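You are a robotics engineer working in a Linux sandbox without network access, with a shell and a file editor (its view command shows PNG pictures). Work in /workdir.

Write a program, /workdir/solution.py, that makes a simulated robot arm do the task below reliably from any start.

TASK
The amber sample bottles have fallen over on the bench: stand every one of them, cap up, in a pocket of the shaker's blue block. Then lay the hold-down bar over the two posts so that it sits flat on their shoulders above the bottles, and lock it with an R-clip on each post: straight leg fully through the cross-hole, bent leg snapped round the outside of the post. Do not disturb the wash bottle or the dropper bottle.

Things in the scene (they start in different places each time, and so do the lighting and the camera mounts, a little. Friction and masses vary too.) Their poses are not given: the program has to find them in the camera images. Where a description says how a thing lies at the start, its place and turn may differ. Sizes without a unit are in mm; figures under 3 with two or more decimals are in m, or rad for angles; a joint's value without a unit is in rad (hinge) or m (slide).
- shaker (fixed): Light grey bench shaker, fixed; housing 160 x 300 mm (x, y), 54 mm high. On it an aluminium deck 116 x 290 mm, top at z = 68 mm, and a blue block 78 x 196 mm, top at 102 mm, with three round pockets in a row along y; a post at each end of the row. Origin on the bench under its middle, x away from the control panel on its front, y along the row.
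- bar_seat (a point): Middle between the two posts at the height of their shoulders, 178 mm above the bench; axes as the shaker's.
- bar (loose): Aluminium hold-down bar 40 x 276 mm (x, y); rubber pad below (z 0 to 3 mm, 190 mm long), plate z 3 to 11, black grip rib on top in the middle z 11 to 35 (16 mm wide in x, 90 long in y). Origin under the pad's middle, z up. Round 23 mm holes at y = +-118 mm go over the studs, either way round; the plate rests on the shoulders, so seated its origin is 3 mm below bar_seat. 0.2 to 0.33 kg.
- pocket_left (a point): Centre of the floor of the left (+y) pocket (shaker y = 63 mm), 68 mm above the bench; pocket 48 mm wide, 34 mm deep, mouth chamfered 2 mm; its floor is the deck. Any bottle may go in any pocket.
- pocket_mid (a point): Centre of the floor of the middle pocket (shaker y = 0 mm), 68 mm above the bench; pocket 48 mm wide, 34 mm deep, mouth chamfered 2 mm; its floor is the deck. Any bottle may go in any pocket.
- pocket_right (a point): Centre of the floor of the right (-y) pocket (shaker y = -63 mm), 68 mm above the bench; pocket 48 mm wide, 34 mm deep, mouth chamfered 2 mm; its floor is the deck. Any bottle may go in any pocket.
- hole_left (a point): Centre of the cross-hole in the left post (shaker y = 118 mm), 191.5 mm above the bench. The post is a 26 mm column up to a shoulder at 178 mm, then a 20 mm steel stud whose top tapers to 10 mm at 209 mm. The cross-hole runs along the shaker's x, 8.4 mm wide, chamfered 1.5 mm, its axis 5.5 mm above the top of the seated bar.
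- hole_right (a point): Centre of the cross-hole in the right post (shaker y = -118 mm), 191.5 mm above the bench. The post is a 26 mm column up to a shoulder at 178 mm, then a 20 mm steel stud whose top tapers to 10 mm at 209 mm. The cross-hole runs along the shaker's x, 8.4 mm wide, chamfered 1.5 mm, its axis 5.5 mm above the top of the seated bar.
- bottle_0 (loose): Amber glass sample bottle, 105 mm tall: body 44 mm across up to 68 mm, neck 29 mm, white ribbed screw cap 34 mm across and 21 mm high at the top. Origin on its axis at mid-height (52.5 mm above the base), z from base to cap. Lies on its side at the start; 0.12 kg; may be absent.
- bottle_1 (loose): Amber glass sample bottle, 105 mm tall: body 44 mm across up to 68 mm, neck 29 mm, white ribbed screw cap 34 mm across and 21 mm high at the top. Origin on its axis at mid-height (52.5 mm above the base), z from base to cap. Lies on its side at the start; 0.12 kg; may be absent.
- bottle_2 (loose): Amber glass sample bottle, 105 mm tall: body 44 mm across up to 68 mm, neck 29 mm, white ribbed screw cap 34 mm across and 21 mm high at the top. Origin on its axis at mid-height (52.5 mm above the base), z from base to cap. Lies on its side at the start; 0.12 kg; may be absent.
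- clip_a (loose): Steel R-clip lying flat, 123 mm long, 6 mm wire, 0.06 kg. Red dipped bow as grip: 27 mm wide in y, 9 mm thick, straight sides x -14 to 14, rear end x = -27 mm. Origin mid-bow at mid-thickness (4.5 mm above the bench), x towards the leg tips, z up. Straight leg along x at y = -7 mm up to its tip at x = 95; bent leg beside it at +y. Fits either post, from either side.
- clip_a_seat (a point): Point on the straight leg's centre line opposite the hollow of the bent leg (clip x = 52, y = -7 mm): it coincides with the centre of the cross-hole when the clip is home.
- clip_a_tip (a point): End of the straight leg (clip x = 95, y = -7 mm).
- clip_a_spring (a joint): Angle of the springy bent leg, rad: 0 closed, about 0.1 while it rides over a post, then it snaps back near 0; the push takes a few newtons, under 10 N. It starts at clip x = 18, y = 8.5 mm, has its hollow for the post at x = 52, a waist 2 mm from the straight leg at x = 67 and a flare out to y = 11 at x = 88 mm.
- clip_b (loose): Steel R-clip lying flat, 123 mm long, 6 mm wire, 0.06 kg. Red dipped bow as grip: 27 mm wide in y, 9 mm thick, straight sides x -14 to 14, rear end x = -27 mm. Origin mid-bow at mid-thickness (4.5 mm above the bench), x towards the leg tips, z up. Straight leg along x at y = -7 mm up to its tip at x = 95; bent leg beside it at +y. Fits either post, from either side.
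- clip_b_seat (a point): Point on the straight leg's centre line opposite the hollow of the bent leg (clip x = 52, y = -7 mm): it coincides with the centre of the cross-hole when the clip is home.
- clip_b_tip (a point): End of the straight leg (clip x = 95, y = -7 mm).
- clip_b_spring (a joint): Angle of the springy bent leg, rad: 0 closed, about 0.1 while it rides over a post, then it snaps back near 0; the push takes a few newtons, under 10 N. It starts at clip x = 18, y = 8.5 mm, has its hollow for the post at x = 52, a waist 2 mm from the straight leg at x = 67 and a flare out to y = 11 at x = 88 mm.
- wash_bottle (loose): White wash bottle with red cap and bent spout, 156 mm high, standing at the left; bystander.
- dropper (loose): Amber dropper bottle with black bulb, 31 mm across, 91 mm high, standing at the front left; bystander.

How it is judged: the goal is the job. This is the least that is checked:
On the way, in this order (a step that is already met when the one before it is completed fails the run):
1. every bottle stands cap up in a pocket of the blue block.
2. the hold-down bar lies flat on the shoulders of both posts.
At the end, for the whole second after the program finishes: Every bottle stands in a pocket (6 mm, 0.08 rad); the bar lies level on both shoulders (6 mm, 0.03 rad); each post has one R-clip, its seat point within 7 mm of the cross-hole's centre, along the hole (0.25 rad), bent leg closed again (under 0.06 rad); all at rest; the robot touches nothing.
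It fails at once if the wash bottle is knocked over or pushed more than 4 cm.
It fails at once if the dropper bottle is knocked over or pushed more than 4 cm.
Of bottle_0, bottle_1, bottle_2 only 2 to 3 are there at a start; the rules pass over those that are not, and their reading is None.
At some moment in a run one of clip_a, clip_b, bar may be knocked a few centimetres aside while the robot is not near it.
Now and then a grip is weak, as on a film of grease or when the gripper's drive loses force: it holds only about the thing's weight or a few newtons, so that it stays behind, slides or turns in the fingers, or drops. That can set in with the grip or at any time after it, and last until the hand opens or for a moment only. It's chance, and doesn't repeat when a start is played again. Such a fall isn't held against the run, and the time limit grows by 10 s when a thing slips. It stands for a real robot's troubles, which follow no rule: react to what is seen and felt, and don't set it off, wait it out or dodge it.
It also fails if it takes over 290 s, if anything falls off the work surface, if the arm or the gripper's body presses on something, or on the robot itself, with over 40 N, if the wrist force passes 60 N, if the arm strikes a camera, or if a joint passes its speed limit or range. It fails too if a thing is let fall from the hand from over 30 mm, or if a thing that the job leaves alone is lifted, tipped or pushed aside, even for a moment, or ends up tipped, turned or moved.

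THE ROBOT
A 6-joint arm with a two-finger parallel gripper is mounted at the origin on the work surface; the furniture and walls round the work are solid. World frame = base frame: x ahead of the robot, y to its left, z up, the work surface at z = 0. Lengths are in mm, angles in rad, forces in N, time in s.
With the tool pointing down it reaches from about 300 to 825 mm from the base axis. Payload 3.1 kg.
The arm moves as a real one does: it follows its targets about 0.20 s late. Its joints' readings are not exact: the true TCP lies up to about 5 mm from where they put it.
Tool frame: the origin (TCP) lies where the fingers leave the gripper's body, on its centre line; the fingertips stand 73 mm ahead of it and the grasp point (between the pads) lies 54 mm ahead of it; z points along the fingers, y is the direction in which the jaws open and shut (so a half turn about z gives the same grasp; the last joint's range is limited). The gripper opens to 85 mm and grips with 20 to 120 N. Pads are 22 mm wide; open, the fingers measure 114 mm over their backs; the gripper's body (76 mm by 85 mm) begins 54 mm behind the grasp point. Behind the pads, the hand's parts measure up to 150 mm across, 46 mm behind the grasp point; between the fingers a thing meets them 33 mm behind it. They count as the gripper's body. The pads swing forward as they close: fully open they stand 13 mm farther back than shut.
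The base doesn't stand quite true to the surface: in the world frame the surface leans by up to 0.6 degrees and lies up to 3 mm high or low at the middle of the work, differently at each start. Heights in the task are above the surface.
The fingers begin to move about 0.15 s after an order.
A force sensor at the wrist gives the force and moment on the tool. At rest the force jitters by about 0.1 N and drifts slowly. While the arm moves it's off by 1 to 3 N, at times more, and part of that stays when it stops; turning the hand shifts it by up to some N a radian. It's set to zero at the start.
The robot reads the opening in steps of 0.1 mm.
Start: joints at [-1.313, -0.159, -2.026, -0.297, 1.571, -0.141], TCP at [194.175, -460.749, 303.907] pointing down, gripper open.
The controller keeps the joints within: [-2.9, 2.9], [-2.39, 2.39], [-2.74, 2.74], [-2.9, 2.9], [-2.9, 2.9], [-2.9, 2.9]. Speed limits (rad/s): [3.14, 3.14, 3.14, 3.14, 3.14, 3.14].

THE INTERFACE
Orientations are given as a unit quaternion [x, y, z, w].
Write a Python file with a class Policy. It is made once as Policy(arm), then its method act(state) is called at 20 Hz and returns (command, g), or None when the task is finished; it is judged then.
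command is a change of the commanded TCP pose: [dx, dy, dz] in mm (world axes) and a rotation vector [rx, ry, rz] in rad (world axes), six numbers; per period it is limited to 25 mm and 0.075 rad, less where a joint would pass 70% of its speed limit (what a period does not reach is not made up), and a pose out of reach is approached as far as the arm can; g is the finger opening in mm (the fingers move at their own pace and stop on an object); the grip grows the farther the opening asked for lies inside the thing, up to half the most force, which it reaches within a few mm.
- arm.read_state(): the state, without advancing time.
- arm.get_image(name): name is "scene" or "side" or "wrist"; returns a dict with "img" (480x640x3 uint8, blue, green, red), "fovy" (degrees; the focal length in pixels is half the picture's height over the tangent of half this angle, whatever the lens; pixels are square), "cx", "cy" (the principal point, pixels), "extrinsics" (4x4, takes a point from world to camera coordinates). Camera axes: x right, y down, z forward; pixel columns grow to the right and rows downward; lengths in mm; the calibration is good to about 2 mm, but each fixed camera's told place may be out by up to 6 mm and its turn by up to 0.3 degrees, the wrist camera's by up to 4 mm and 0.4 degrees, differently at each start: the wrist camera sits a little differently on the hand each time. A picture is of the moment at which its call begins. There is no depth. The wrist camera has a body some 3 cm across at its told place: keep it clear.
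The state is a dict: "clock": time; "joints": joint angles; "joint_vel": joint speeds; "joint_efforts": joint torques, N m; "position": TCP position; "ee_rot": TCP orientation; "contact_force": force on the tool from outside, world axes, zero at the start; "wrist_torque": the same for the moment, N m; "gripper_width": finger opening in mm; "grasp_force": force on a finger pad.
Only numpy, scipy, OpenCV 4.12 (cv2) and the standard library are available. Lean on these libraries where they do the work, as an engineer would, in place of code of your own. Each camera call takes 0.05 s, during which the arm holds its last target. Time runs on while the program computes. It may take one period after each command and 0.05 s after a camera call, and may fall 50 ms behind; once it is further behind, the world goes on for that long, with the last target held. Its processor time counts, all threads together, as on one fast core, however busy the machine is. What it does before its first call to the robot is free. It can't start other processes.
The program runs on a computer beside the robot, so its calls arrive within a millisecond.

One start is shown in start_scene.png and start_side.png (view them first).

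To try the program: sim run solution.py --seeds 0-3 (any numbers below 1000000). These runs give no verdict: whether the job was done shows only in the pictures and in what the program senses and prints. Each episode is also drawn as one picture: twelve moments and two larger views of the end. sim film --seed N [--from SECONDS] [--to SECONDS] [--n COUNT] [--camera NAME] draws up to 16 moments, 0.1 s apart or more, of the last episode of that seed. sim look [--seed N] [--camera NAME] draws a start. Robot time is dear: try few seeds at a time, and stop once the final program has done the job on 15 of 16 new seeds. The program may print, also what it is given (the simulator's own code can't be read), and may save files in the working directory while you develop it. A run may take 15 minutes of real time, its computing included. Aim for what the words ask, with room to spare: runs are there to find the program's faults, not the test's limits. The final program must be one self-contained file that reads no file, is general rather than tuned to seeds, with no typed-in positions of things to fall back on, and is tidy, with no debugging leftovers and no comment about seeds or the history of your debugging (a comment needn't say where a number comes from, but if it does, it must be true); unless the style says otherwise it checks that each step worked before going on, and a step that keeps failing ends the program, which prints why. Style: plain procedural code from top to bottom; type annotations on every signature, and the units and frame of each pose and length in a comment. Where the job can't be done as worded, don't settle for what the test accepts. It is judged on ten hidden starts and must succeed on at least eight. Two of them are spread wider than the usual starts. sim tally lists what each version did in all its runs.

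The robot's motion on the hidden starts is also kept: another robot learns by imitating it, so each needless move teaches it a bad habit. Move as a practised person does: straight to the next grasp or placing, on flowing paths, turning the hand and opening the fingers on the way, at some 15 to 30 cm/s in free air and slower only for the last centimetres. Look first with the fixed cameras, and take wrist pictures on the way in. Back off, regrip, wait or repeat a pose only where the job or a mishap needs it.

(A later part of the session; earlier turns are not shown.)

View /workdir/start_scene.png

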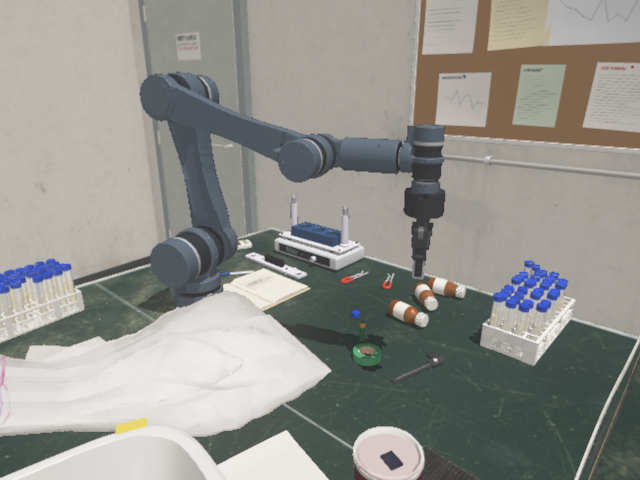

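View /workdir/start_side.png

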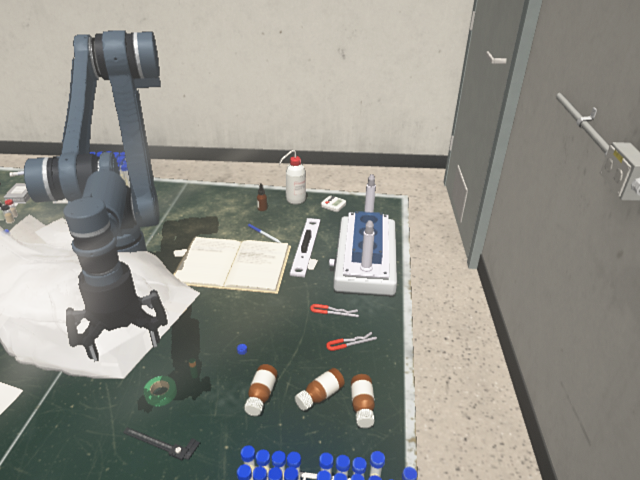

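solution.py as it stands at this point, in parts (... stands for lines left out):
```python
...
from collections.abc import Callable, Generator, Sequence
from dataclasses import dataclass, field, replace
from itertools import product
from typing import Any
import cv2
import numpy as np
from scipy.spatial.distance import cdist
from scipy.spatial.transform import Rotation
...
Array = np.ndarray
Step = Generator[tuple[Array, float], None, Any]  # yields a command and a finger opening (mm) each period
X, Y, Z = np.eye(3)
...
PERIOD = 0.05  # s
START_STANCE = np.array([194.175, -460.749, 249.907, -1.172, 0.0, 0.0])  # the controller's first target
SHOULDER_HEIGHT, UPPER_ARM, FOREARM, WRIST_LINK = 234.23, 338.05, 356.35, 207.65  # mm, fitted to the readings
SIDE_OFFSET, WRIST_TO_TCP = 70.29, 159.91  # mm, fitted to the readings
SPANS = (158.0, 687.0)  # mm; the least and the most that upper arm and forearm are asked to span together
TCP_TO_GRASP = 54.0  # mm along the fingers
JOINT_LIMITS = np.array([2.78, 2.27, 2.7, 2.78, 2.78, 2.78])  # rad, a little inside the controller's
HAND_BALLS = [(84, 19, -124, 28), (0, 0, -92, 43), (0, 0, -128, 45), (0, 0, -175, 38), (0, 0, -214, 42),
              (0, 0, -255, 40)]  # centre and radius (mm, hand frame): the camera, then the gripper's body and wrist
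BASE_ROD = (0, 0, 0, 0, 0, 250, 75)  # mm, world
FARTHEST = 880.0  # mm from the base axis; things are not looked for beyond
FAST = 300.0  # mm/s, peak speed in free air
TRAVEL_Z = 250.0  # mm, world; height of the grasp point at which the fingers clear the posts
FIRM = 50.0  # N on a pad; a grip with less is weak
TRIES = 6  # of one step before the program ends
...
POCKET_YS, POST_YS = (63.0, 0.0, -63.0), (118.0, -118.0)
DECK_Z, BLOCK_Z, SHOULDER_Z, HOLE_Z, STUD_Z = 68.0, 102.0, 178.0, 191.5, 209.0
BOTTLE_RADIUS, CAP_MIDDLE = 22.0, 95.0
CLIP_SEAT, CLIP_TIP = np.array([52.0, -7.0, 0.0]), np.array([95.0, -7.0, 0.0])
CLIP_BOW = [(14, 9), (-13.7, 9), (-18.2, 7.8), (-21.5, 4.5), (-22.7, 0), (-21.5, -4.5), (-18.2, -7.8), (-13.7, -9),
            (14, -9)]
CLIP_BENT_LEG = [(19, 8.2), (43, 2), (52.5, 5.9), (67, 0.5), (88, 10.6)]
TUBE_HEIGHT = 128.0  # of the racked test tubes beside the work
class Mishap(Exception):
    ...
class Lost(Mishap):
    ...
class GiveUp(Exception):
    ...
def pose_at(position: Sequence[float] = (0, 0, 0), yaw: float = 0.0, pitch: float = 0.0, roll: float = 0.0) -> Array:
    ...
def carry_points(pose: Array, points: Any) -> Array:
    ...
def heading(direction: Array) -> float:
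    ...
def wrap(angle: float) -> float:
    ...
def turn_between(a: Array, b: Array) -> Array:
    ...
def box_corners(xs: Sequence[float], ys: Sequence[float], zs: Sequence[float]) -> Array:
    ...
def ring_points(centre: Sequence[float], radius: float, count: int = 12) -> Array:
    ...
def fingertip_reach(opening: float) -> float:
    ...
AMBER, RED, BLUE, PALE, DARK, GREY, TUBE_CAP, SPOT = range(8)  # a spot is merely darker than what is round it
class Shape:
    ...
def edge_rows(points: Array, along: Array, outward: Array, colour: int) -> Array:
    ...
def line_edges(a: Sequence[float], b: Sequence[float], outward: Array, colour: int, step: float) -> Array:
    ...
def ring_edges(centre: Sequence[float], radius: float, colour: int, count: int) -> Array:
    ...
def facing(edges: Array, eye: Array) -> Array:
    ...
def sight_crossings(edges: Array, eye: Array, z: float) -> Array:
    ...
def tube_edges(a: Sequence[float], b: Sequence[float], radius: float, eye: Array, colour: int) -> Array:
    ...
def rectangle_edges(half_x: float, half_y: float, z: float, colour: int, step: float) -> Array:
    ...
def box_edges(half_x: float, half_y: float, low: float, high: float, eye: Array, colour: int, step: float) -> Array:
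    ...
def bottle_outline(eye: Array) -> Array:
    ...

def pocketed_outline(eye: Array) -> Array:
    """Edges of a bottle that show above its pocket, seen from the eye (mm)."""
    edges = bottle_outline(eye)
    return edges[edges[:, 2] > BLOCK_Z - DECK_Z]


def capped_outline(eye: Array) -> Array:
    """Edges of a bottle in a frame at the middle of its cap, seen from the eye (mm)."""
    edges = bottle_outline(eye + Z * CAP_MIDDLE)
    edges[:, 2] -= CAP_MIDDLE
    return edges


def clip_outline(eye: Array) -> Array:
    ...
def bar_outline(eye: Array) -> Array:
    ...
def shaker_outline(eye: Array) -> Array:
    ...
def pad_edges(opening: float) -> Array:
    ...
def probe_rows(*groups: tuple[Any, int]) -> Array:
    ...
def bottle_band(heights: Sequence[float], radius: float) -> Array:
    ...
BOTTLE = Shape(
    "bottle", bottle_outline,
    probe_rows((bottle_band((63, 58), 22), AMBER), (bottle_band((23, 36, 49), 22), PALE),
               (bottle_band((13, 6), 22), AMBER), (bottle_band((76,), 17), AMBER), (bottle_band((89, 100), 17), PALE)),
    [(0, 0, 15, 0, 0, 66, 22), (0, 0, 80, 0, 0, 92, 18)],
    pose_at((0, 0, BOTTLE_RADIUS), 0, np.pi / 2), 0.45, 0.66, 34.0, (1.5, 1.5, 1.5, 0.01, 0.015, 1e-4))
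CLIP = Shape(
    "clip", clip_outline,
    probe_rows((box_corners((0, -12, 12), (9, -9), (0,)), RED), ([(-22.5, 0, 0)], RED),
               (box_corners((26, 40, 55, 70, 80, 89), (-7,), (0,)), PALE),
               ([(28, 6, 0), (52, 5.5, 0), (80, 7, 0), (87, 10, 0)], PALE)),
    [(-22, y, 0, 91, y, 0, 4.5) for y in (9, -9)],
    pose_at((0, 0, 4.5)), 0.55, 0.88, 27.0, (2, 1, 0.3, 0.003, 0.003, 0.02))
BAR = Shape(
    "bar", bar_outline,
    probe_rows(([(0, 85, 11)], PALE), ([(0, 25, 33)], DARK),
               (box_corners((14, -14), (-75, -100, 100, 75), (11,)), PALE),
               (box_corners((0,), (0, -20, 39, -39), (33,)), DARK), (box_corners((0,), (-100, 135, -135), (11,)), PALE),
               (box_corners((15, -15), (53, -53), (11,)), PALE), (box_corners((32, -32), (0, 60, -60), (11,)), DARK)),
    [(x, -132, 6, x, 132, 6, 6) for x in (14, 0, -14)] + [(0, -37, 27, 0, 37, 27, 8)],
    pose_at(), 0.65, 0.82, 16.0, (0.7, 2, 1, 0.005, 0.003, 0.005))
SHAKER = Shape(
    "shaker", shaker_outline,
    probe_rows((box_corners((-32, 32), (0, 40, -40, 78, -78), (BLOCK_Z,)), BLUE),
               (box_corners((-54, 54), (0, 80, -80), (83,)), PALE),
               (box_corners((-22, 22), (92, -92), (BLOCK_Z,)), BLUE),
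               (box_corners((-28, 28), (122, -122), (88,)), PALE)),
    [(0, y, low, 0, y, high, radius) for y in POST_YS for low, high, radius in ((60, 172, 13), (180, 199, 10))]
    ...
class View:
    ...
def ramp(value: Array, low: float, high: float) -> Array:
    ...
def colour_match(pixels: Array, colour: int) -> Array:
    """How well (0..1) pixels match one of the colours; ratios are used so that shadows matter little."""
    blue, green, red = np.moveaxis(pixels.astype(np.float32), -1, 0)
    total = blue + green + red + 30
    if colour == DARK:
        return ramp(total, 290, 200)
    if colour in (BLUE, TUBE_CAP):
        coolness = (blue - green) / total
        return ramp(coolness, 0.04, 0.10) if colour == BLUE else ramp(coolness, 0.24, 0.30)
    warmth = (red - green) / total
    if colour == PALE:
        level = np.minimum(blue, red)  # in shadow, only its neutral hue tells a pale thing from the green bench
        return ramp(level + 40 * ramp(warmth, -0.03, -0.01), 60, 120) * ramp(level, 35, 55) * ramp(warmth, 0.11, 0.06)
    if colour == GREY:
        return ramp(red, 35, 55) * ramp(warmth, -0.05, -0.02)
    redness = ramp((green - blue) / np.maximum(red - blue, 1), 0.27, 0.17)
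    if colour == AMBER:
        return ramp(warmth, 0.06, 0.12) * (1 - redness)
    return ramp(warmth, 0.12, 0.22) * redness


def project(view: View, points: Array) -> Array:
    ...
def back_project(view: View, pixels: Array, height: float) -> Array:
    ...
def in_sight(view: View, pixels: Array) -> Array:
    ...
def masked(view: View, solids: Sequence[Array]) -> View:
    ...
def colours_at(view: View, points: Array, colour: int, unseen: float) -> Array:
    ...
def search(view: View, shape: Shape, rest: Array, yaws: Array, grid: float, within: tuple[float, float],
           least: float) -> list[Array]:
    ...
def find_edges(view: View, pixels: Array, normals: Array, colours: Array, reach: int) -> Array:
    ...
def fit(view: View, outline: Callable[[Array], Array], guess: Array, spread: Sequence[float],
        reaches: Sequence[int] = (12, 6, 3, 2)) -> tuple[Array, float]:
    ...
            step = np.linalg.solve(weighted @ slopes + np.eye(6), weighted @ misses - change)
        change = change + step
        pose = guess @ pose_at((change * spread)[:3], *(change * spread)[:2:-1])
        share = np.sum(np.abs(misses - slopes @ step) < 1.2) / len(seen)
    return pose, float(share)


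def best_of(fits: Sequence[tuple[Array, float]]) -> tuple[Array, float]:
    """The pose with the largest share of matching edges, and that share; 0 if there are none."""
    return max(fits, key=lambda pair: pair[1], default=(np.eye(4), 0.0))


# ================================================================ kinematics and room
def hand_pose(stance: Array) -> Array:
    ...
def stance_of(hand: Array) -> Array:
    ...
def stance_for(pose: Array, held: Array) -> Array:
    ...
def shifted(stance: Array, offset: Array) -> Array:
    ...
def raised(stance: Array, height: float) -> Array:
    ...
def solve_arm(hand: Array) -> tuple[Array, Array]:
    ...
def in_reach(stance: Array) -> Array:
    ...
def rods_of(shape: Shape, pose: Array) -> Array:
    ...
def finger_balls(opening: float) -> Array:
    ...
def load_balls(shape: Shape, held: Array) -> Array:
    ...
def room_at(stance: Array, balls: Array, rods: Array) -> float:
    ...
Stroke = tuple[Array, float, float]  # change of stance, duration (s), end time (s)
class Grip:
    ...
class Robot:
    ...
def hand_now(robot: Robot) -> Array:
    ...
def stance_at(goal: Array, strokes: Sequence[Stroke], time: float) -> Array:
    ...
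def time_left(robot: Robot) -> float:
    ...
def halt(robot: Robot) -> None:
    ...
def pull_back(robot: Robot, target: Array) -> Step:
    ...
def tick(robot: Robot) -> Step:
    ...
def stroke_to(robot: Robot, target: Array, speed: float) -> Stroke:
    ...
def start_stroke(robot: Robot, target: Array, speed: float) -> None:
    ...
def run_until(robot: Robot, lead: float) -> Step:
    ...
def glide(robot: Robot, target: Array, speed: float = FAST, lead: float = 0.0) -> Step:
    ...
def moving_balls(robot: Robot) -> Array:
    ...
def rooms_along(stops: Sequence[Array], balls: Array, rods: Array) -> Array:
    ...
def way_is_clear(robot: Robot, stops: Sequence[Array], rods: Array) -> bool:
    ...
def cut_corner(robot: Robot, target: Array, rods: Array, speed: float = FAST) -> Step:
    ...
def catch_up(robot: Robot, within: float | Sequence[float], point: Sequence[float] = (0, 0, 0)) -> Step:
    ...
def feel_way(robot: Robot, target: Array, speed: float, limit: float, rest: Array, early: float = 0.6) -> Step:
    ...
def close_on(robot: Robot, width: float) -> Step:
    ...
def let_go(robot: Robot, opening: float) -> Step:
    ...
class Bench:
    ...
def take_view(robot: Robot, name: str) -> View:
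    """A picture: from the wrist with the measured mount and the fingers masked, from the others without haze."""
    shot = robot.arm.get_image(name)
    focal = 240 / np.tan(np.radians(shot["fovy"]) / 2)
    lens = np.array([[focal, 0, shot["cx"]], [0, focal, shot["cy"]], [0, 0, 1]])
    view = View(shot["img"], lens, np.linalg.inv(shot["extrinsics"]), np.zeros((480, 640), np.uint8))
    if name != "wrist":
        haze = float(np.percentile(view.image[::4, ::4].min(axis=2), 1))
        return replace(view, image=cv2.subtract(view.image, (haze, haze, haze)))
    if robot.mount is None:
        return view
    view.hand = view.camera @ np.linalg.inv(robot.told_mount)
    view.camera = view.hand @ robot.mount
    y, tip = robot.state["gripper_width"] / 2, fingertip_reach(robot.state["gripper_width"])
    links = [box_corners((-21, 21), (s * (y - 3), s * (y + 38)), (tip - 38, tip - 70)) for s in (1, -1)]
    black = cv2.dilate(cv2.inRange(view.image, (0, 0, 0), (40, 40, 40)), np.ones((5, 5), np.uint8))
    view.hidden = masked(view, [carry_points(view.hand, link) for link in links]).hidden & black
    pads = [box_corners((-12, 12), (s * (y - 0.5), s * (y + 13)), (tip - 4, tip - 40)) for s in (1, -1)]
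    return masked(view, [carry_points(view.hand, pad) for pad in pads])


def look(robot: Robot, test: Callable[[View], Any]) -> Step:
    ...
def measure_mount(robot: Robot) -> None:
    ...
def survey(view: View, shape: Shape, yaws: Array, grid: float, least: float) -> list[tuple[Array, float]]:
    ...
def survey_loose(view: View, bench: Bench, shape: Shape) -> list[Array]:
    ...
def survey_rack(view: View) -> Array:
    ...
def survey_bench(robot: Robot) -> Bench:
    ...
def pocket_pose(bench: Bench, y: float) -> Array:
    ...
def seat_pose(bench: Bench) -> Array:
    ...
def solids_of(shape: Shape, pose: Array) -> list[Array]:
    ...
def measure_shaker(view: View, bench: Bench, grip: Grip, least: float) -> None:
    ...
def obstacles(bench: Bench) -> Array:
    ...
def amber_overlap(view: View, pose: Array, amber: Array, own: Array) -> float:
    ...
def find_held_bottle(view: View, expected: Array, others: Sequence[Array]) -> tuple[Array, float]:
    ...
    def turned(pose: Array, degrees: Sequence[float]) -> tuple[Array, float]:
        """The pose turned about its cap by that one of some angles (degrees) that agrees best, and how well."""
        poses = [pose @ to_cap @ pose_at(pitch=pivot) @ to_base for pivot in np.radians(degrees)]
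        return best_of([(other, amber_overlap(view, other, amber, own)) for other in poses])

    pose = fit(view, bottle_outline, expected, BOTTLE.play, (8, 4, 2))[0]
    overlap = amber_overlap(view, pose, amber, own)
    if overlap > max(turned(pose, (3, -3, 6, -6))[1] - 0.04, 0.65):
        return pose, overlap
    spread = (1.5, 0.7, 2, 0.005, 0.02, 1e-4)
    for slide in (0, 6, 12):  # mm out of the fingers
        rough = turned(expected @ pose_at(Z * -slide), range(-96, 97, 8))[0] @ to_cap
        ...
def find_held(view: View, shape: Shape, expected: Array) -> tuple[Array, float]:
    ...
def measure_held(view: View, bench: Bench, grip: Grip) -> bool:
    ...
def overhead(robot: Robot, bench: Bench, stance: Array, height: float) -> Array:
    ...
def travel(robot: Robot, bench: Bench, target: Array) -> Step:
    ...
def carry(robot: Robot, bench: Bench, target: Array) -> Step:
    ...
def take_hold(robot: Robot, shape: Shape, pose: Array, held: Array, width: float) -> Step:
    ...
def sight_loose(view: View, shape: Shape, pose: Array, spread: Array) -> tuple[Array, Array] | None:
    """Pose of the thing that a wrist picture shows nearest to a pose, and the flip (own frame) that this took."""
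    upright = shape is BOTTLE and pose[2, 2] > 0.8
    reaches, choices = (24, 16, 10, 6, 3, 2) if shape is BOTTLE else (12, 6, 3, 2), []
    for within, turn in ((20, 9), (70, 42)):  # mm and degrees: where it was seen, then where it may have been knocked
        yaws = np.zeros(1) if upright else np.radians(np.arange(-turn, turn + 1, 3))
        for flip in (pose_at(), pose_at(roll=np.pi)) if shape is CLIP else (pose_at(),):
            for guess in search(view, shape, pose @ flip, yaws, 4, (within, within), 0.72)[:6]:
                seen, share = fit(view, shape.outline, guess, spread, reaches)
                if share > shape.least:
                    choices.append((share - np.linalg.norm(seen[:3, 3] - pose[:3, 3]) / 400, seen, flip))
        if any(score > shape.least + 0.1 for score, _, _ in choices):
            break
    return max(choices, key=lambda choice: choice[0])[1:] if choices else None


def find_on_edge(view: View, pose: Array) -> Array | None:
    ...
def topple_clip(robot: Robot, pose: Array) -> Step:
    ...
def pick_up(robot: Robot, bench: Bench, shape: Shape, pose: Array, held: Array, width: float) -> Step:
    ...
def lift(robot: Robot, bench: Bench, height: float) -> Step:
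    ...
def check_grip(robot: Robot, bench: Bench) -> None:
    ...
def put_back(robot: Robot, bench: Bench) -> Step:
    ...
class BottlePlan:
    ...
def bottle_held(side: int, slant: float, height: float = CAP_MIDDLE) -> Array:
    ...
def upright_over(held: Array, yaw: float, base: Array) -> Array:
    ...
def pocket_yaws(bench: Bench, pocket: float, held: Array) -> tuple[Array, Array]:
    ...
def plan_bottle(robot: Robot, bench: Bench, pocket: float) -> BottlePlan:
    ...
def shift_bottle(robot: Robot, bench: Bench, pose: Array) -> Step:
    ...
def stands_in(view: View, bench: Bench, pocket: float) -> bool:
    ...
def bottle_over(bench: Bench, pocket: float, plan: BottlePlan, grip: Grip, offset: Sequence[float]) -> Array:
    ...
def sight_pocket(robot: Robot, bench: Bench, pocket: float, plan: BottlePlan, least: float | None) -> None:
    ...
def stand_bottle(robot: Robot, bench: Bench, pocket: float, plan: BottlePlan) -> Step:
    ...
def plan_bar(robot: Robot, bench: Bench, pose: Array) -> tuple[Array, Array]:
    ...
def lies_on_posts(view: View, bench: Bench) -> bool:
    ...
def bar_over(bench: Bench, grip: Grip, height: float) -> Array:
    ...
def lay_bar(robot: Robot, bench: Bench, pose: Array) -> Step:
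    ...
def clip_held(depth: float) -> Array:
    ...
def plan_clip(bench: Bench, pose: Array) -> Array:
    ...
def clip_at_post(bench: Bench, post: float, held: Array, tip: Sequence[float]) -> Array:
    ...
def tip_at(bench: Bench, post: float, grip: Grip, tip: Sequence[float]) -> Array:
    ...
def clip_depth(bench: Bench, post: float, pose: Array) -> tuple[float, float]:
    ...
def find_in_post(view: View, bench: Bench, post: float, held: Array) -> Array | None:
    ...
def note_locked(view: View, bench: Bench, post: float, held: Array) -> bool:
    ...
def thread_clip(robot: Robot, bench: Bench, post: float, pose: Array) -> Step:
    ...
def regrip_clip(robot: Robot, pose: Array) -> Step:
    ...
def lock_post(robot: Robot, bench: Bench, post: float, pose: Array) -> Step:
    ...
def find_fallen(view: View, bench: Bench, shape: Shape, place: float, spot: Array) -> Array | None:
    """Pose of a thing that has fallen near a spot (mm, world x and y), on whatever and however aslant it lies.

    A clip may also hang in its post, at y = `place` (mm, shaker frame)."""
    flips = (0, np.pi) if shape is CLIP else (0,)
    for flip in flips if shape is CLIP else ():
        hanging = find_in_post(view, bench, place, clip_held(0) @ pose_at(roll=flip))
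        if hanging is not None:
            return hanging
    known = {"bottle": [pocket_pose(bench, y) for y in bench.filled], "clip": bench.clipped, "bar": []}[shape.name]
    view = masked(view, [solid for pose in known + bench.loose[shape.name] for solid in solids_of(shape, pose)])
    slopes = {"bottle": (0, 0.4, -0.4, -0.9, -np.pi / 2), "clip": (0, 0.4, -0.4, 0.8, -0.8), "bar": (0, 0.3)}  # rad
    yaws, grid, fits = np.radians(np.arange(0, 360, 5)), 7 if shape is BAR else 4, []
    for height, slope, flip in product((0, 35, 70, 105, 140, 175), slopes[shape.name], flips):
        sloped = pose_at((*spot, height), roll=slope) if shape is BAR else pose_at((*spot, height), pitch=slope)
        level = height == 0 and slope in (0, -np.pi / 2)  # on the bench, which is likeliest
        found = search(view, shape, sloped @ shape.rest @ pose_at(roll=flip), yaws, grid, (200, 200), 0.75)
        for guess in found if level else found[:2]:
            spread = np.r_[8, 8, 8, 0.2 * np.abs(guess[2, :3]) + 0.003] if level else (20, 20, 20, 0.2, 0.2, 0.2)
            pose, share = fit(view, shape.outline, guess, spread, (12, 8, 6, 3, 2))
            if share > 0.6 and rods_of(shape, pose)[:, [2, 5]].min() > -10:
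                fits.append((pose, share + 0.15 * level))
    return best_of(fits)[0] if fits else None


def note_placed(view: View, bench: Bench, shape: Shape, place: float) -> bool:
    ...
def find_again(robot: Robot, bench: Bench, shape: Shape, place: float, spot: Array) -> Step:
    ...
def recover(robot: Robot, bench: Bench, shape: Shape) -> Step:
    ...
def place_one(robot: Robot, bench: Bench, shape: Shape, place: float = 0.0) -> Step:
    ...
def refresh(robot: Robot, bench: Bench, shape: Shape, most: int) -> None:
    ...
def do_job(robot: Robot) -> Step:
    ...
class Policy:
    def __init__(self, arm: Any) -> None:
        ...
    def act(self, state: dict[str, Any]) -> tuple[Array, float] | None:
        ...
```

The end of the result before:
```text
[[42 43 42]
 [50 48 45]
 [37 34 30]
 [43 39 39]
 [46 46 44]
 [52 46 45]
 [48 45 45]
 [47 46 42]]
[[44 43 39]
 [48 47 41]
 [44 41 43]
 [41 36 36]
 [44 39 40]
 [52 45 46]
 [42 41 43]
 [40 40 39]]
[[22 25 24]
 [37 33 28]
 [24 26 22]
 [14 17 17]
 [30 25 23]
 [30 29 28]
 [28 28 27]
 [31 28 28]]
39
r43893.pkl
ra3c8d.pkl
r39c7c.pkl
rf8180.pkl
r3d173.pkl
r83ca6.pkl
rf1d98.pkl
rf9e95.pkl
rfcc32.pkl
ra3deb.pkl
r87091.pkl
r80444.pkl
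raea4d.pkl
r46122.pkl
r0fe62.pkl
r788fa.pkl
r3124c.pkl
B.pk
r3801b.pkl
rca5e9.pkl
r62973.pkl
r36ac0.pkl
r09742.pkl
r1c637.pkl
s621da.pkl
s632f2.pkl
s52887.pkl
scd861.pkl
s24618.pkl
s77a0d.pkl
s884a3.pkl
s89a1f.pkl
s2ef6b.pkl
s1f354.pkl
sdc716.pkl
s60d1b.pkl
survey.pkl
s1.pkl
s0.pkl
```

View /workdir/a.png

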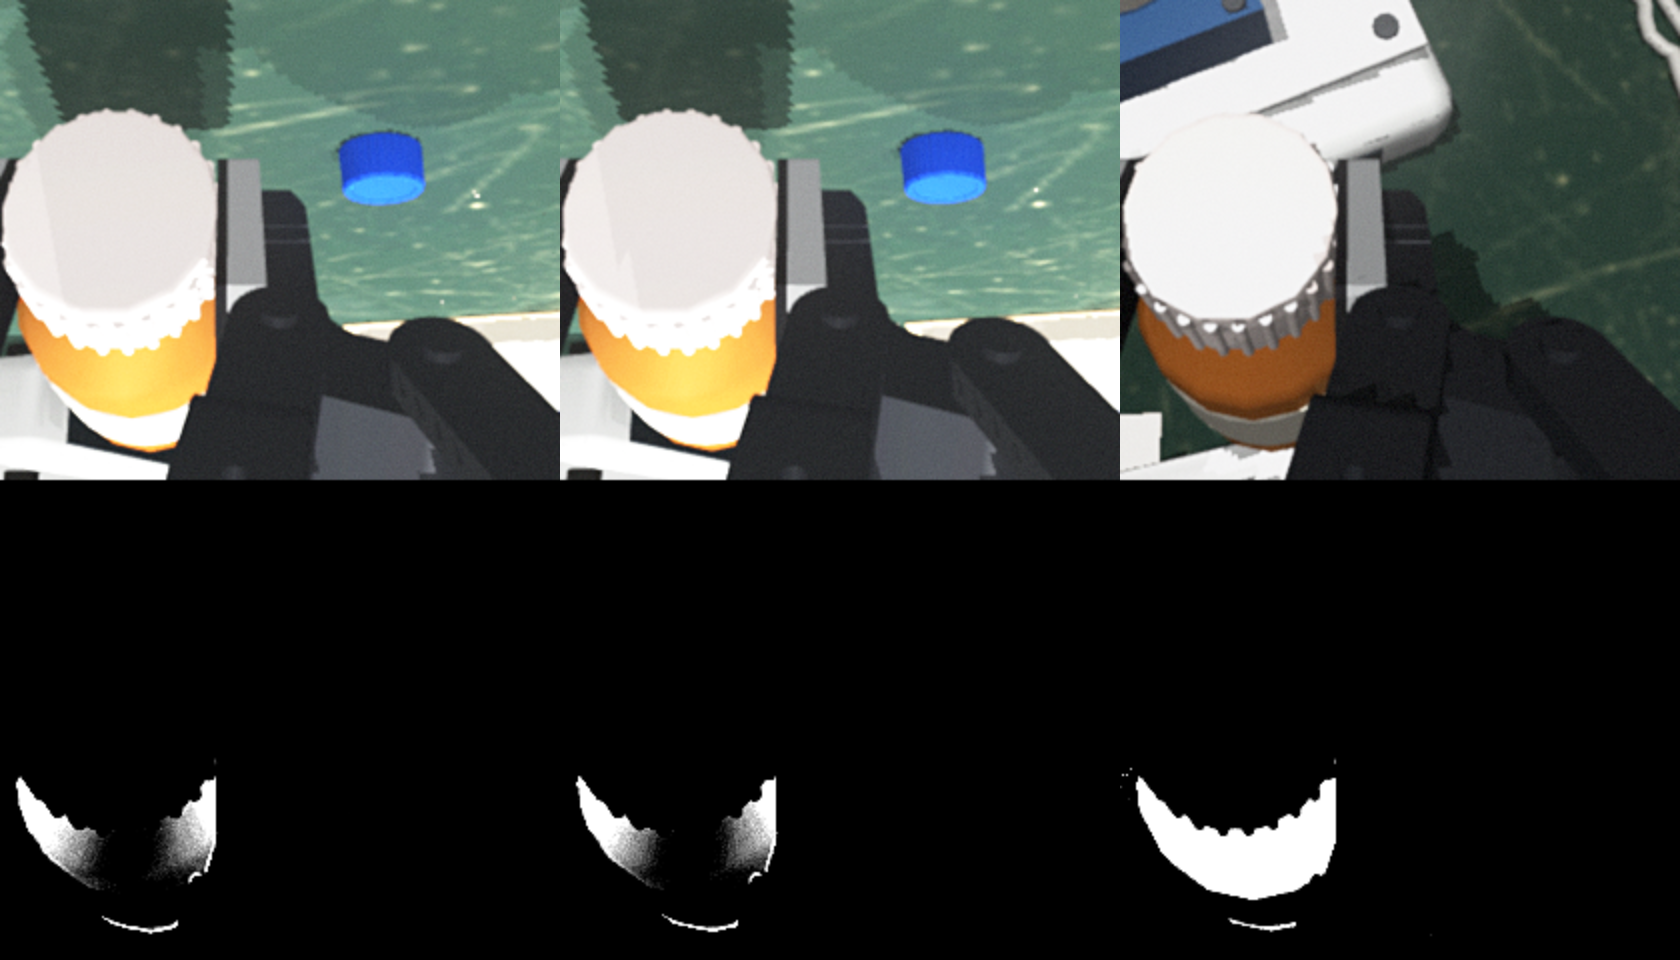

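```bash
cd /workdir && cp solution.py old.py && python3 - <<'E'
s=open('solution.py').read()
def rep(a,b):
    global s
    assert s.count(a)==1,a
    s=s.replace(a,b)
rep("""    total = blue + green + red + 30
""","""    red = red + ramp(red, 225, 245) * np.maximum(2.3 * green - 1.3 * blue - red, 0)  # glare turns amber to yellow
    total = blue + green + red + 30
""")
rep("""        return ramp(level + 40 * ramp(warmth, -0.03, -0.01), 60, 120) * ramp(level, 35, 55) * ramp(warmth, 0.11, 0.06)
""","""        light = ramp(level + 40 * ramp(warmth, -0.03, -0.01), 60, 120) * ramp(level, 35, 55)
        return light * ramp(warmth, 0.11, 0.06) * ramp(warmth, -0.08, -0.04)
""")
rep("""    black = cv2.dilate(cv2.inRange(view.image, (0, 0, 0), (40, 40, 40)), np.ones((5, 5), np.uint8))
    view.hidden = masked(view, [carry_points(view.hand, link) for link in links]).hidden & black
""","""    region = masked(view, [carry_points(view.hand, link) for link in links]).hidden
    level = max(40, np.median(view.image[::4, ::4][region[::4, ::4] > 0]) + 15)  # of the black links at this exposure
    view.hidden = region & cv2.dilate(cv2.inRange(view.image, (0, 0, 0), (level,) * 3), np.ones((5, 5), np.uint8))
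""")
rep('''def best_of(fits''','''def fit_found(view: View, shape: Shape, guess: Array, spread: Sequence[float],
              reaches: Sequence[int]) -> tuple[Array, float]:
    """Fits a shape at a pose from a search. That hardly fixes a bar along its length, so a partial match is slid."""
    pose, share = fit(view, shape.outline, guess, spread, reaches)
    if shape is not BAR or not 0.3 < share < shape.sharp:
        return pose, share
    slid = [fit(view, shape.outline, pose @ pose_at(Y * slide), spread, reaches) for slide in (9, -9, 18, -18, 27, -27)]
    return best_of([(pose, share), *slid])


def best_of(fits''')
rep("seen, share = fit(view, shape.outline, guess, spread, reaches)\n                if","seen, share = fit_found(view, shape, guess, spread, reaches)\n                if")
rep("pose, share = fit(view, shape.outline, guess, spread, (12, 8, 6, 3, 2))","pose, share = fit_found(view, shape, guess, spread, (12, 8, 6, 3, 2))")
open('solution.py','w').write(s)
E
awk 'length>120' solution.py
cat > p51.py <<'E'
import pickle,glob,numpy as np,cv2,collections,sys,warnings
warnings.simplefilter('ignore')
import solution as S, old as O
res=collections.defaultdict(list); lv=[]; held=[]
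for f in sorted(glob.glob('d/r*.pkl')):
    L=pickle.load(open(f,'rb'))
    for fit in L['fits']:
        if len(fit)<9: continue
        i,o,w,g,p,q,hid,sp,re=fit
        t,n,_,img,lens,cam,hand,wd=L['views'][i]
        if not hasattr(S,o): continue
        mk=lambda M:M.View(img,lens,cam,np.unpackbits(hid).reshape(480,640),hand)
        if sp is None:
            a=O.find_held_bottle(mk(O),g,[]);b=S.find_held_bottle(mk(S),g,[])
            held.append((a[1],b[1],f,t));continue
        if q<0.35 or o=='capped_outline': continue
        a=O.fit(mk(O),getattr(O,o),g,sp,re);b=S.fit(mk(S),getattr(S,o),g,sp,re)
        res[(o,w.split('/')[0],n)].append((a[1],b[1],np.linalg.norm(a[0][:3,3]-b[0][:3,3])))
    for t,n,_,img,lens,cam,hand,wd in L['views']:
        if hand is None: continue
        v=S.View(img,lens,cam,np.zeros((480,640),np.uint8),hand);y=wd/2;tip=S.fingertip_reach(wd)
        links=[S.box_corners((-21,21),(s*(y-3),s*(y+38)),(tip-38,tip-70)) for s in (1,-1)]
        r=S.masked(v,[S.carry_points(hand,l) for l in links]).hidden
        lv.append((np.median(img[::4,::4][r[::4,::4]>0]),wd))
for k,r in sorted(res.items()):
    r=np.array(r);d=r[:,1]-r[:,0];print(k,len(r),'dq mean %.3f min %.2f max %.2f'%(d.mean(),d.min(),d.max()),'dpos p95 %.2f max %.2f'%(np.percentile(r[:,2],95),r[:,2].max()))
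print(np.percentile([l[0] for l in lv],[0,5,50,90,95,99,100]),sorted(lv)[-8:])
h=np.array([x[:2] for x in held]);print(len(h),np.percentile(h,[0,5,50],axis=0))
for x in held:
    if abs(x[0]-x[1])>.05 or x[1]<.7: print(x)
E
OMP_NUM_THREADS=1 python3 p51.py
```

```text
('bar_outline', 'find_fallen', 'wrist') 1 dq mean -0.013 min -0.01 max -0.01 dpos p95 1.25 max 1.25
('bar_outline', 'find_held', 'wrist') 88 dq mean 0.001 min 0.00 max 0.06 dpos p95 0.01 max 0.06
('bar_outline', 'lies_on_posts', 'wrist') 22 dq mean -0.000 min -0.01 max 0.00 dpos p95 0.01 max 0.02
('bar_outline', 'pick_up', 'wrist') 28 dq mean 0.000 min 0.00 max 0.00 dpos p95 0.00 max 0.00
('bar_outline', 'sight_loose', 'wrist') 41 dq mean 0.000 min 0.00 max 0.01 dpos p95 0.01 max 0.05
('bar_outline', 'survey', 'side') 29 dq mean -0.001 min -0.01 max 0.00 dpos p95 0.11 max 0.30
('bottle_outline', 'find_fallen', 'wrist') 13 dq mean 0.003 min -0.04 max 0.07 dpos p95 4.51 max 8.44
('bottle_outline', 'find_held_bottle', 'wrist') 207 dq mean 0.000 min -0.07 max 0.07 dpos p95 0.21 max 0.69
('bottle_outline', 'pick_up', 'wrist') 84 dq mean -0.000 min -0.01 max 0.02 dpos p95 0.05 max 0.12
('bottle_outline', 'sight_loose', 'wrist') 67 dq mean -0.000 min -0.02 max 0.02 dpos p95 0.07 max 0.59
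('bottle_outline', 'stands_in', 'wrist') 5 dq mean -0.001 min -0.03 max 0.03 dpos p95 0.04 max 0.05
('bottle_outline', 'survey', 'side') 113 dq mean 0.000 min 0.00 max 0.01 dpos p95 0.00 max 0.41
('clip_outline', 'find_held', 'wrist') 194 dq mean 0.000 min -0.02 max 0.04 dpos p95 0.02 max 0.38
('clip_outline', 'find_in_post', 'wrist') 59 dq mean 0.001 min -0.02 max 0.02 dpos p95 0.18 max 0.31
('clip_outline', 'pick_up', 'wrist') 61 dq mean -0.002 min -0.11 max 0.05 dpos p95 0.05 max 0.87
('clip_outline', 'sight_loose', 'wrist') 100 dq mean -0.003 min -0.18 max 0.09 dpos p95 1.14 max 4.32
('clip_outline', 'survey', 'side') 116 dq mean -0.000 min -0.04 max 0.02 dpos p95 0.03 max 0.44
('pocketed_outline', 'stands_in', 'wrist') 54 dq mean -0.002 min -0.04 max 0.03 dpos p95 0.19 max 0.49
('shaker_outline', 'measure_shaker', 'wrist') 218 dq mean 0.000 min 0.00 max 0.00 dpos p95 0.00 max 0.00
('shaker_outline', 'survey', 'side') 25 dq mean 0.000 min 0.00 max 0.00 dpos p95 0.00 max 0.00
[15.  19.  32.  52.  59.5 70.7 87. ] [(np.float64(74.0), 49.13999999999999), (np.float64(74.0), 49.13999999999999), (np.float64(74.0), 49.13999999999999), (np.float64(75.0), 24.569999999999997), (np.float64(76.0), 49.13999999999999), (np.float64(77.0), 44.98), (np.float64(77.0), 52.0), (np.float64(87.0), 31.979999999999993)]
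196 [[0.06674613 0.06730769]
 [0.45887343 0.6075917 ]
 [0.85167719 0.85600325]]
(np.float64(0.6753731343283582), np.float64(0.8452380952380952), 'd/r09742.pkl', 3.7)
(np.float64(0.066746126340882), np.float64(0.0673076923076923), 'd/r09742.pkl', 13.15)
(np.float64(0.6955736224028907), np.float64(0.8505338078291815), 'd/r09742.pkl', 25.95)
(np.float64(0.6777777777777778), np.float64(0.8296903460837887), 'd/r09742.pkl', 36.45)
(np.float64(0.7779220779220779), np.float64(0.8486005089058524), 'd/r0fe62.pkl', 13.05)
(np.float64(0.4537591483699268), np.float64(0.4537591483699268), 'd/r0fe62.pkl', 15.05)
(np.float64(0.4674634794156706), np.float64(0.4674634794156706), 'd/r3124c.pkl', 23.725)
(np.float64(0.6260928043039677), np.float64(0.6261744966442953), 'd/r36ac0.pkl', 3.925)
(np.float64(0.6578947368421053), np.float64(0.7476415094339622), 'd/r3801b.pkl', 25.15)
(np.float64(0.7906976744186046), np.float64(0.8670212765957447), 'd/r39c7c.pkl', 12.8583)
(np.float64(0.434640522875817), np.float64(0.434640522875817), 'd/r39c7c.pkl', 15.1083)
(np.float64(0.4369854338188727), np.float64(0.4369854338188727), 'd/r3d173.pkl', 21.3583)
(np.float64(0.3675675675675676), np.float64(0.8159722222222222), 'd/r43893.pkl', 27.95)
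(np.float64(0.3357452966714906), np.float64(0.8329326923076923), 'd/r43893.pkl', 32.175)
(np.float64(0.38896746817538896), np.float64(0.8611793611793612), 'd/r43893.pkl', 36.325)
(np.float64(0.46057818659658345), np.float64(0.46057818659658345), 'd/r43893.pkl', 38.4333)
(np.float64(0.6631631631631631), np.float64(0.6631631631631631), 'd/r46122.pkl', 18.0167)
(np.float64(0.7422680412371134), np.float64(0.8181818181818182), 'd/r62973.pkl', 3.45)
(np.float64(0.7002688172043011), np.float64(0.8060836501901141), 'd/r788fa.pkl', 21.5333)
(np.float64(0.45014044943820225), np.float64(0.45014044943820225), 'd/r788fa.pkl', 23.4833)
(np.float64(0.6560283687943262), np.float64(0.6560283687943262), 'd/r80444.pkl', 16.6167)
(np.float64(0.665195126258167), np.float64(0.665195126258167), 'd/r83ca6.pkl', 25.975)
(np.float64(0.6600919472045084), np.float64(0.6600919472045084), 'd/r87091.pkl', 17.2833)
(np.float64(0.6725581395348837), np.float64(0.6725581395348837), 'd/ra3c8d.pkl', 17.275)
(np.float64(0.44509803921568625), np.float64(0.44509803921568625), 'd/ra3deb.pkl', 41.3417)
(np.float64(0.6852409638554217), np.float64(0.8472834067547724), 'd/rf1d98.pkl', 25.3083)
(np.float64(0.4056473829201102), np.float64(0.4068965517241379), 'd/rf1d98.pkl', 27.4583)
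(np.float64(0.6991260923845194), np.float64(0.8115763546798029), 'd/rf8180.pkl', 3.7583)
(np.float64(0.6749552772808587), np.float64(0.6749552772808587), 'd/rf9e95.pkl', 24.2333)
(np.float64(0.5458742065781881), np.float64(0.5518433179723502), 'd/rfcc32.pkl', 18.3417)
```

```bash
cd /workdir && python3 - <<'E'
s=open('solution.py').read()
a="    level = max(40, np.median(view.image[::4, ::4][region[::4, ::4] > 0]) + 15)  # of the black links at this exposure\n"
assert a in s
s=s.replace(a,"    level = np.clip(np.median(view.image[region > 0][::16]) + 15, 40, 70)  # of the black links at this exposure\n")
open('solution.py','w').write(s)
E
cat > p52.py <<'E'
import pickle,glob,numpy as np,cv2,collections,sys,warnings
warnings.simplefilter('ignore')
import solution as S, old as O
res=collections.defaultdict(list)
for f in sorted(glob.glob('d/r*.pkl')):
    L=pickle.load(open(f,'rb'))
    best={}
    for fit in L['fits']:
        if len(fit)<9 or fit[7] is None or not hasattr(S,fit[1]) or fit[1]=='capped_outline' or fit[5]<.5: continue
        k=(fit[0],fit[1],fit[2].split('/')[0])
        if k not in best or best[k][5]<fit[5]: best[k]=fit
    for k,(i,o,w,g,p,q,hid,sp,re) in best.items():
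        t,n,_,img,lens,cam,hand,wd=L['views'][i]
        mk=lambda M,gain:M.View(cv2.convertScaleAbs(img,alpha=gain),lens,cam,np.unpackbits(hid).reshape(480,640),hand)
        r=[O.fit(mk(O,1),getattr(O,o),g,sp,re)[1]]+[S.fit(mk(S,x),getattr(S,o),g,sp,re)[1] for x in (1,.7,1.4)]
        res[k[1:]].append(r)
        if r[1]<r[0]-.06: print(f,t,k,r)
for k,r in sorted(res.items()):
    r=np.array(r);print(k,len(r),'p5',np.percentile(r,5,axis=0).round(2),'min',r.min(0).round(2))
L=pickle.load(open('d/ra3c8d.pkl','rb'))
import time
for i in (17,18,20,21,23,24):
    t,n,_,img,lens,cam,hand,wd=L['views'][i];f=[f for f in L['fits'] if f[0]==i][0]
    v=S.View(img,lens,cam,np.unpackbits(f[6]).reshape(480,640),hand);t0=time.time()
    p,q=S.fit_found(v,S.BAR,f[3],f[7],f[8]);print(i,p[:3,3].round(1),q,time.time()-t0)
E
OMP_NUM_THREADS=1 python3 p52.py
```

```text
('bar_outline', 'find_held') 46 p5 [0.77 0.77 0.75 0.74] min [0.68 0.68 0.62 0.63]
('bar_outline', 'lies_on_posts') 22 p5 [0.73 0.73 0.67 0.62] min [0.71 0.7  0.62 0.62]
('bar_outline', 'pick_up') 28 p5 [0.82 0.82 0.77 0.78] min [0.63 0.63 0.67 0.55]
('bar_outline', 'sight_loose') 31 p5 [0.52 0.52 0.51 0.52] min [0.5  0.5  0.49 0.49]
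('bar_outline', 'survey') 27 p5 [0.8  0.8  0.73 0.79] min [0.79 0.79 0.73 0.73]
('bottle_outline', 'find_fallen') 1 p5 [0.82 0.83 0.78 0.76] min [0.82 0.83 0.78 0.76]
('bottle_outline', 'find_held_bottle') 176 p5 [0.52 0.52 0.52 0.43] min [0.51 0.49 0.48 0.36]
('bottle_outline', 'pick_up') 83 p5 [0.64 0.65 0.63 0.59] min [0.6  0.6  0.59 0.51]
('bottle_outline', 'sight_loose') 65 p5 [0.58 0.6  0.57 0.53] min [0.5  0.5  0.5  0.48]
('bottle_outline', 'stands_in') 5 p5 [0.6  0.57 0.55 0.55] min [0.59 0.56 0.54 0.54]
('bottle_outline', 'survey') 60 p5 [0.8  0.8  0.8  0.82] min [0.79 0.79 0.77 0.8 ]
('clip_outline', 'find_held') 91 p5 [0.84 0.84 0.79 0.8 ] min [0.81 0.81 0.72 0.71]
('clip_outline', 'find_in_post') 44 p5 [0.69 0.69 0.63 0.64] min [0.67 0.67 0.57 0.54]
('clip_outline', 'pick_up') 56 p5 [0.9  0.9  0.88 0.68] min [0.51 0.56 0.46 0.43]
('clip_outline', 'sight_loose') 48 p5 [0.74 0.73 0.63 0.51] min [0.53 0.53 0.47 0.41]
('clip_outline', 'survey') 70 p5 [0.55 0.55 0.55 0.53] min [0.54 0.54 0.54 0.52]
('pocketed_outline', 'stands_in') 53 p5 [0.57 0.56 0.51 0.51] min [0.5  0.52 0.47 0.42]
('shaker_outline', 'measure_shaker') 217 p5 [0.74 0.74 0.73 0.75] min [0.5  0.5  0.46 0.49]
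('shaker_outline', 'survey') 23 p5 [0.67 0.67 0.67 0.66] min [0.61 0.61 0.6  0.63]
17 [457.2 171.9  -3.8] 0.9079754601226994 0.07261300086975098
18 [456.8 172.   -3. ] 0.9029850746268657 0.057842254638671875
20 [457.  172.   -3.5] 0.8895705521472392 0.05910372734069824
21 [456.7 171.9  -3.2] 0.9029850746268657 0.05886125564575195
23 [457.  171.9  -3.7] 0.8895705521472392 0.06991744041442871
24 [456.8 172.   -3. ] 0.8955223880597015 0.07319474220275879
```

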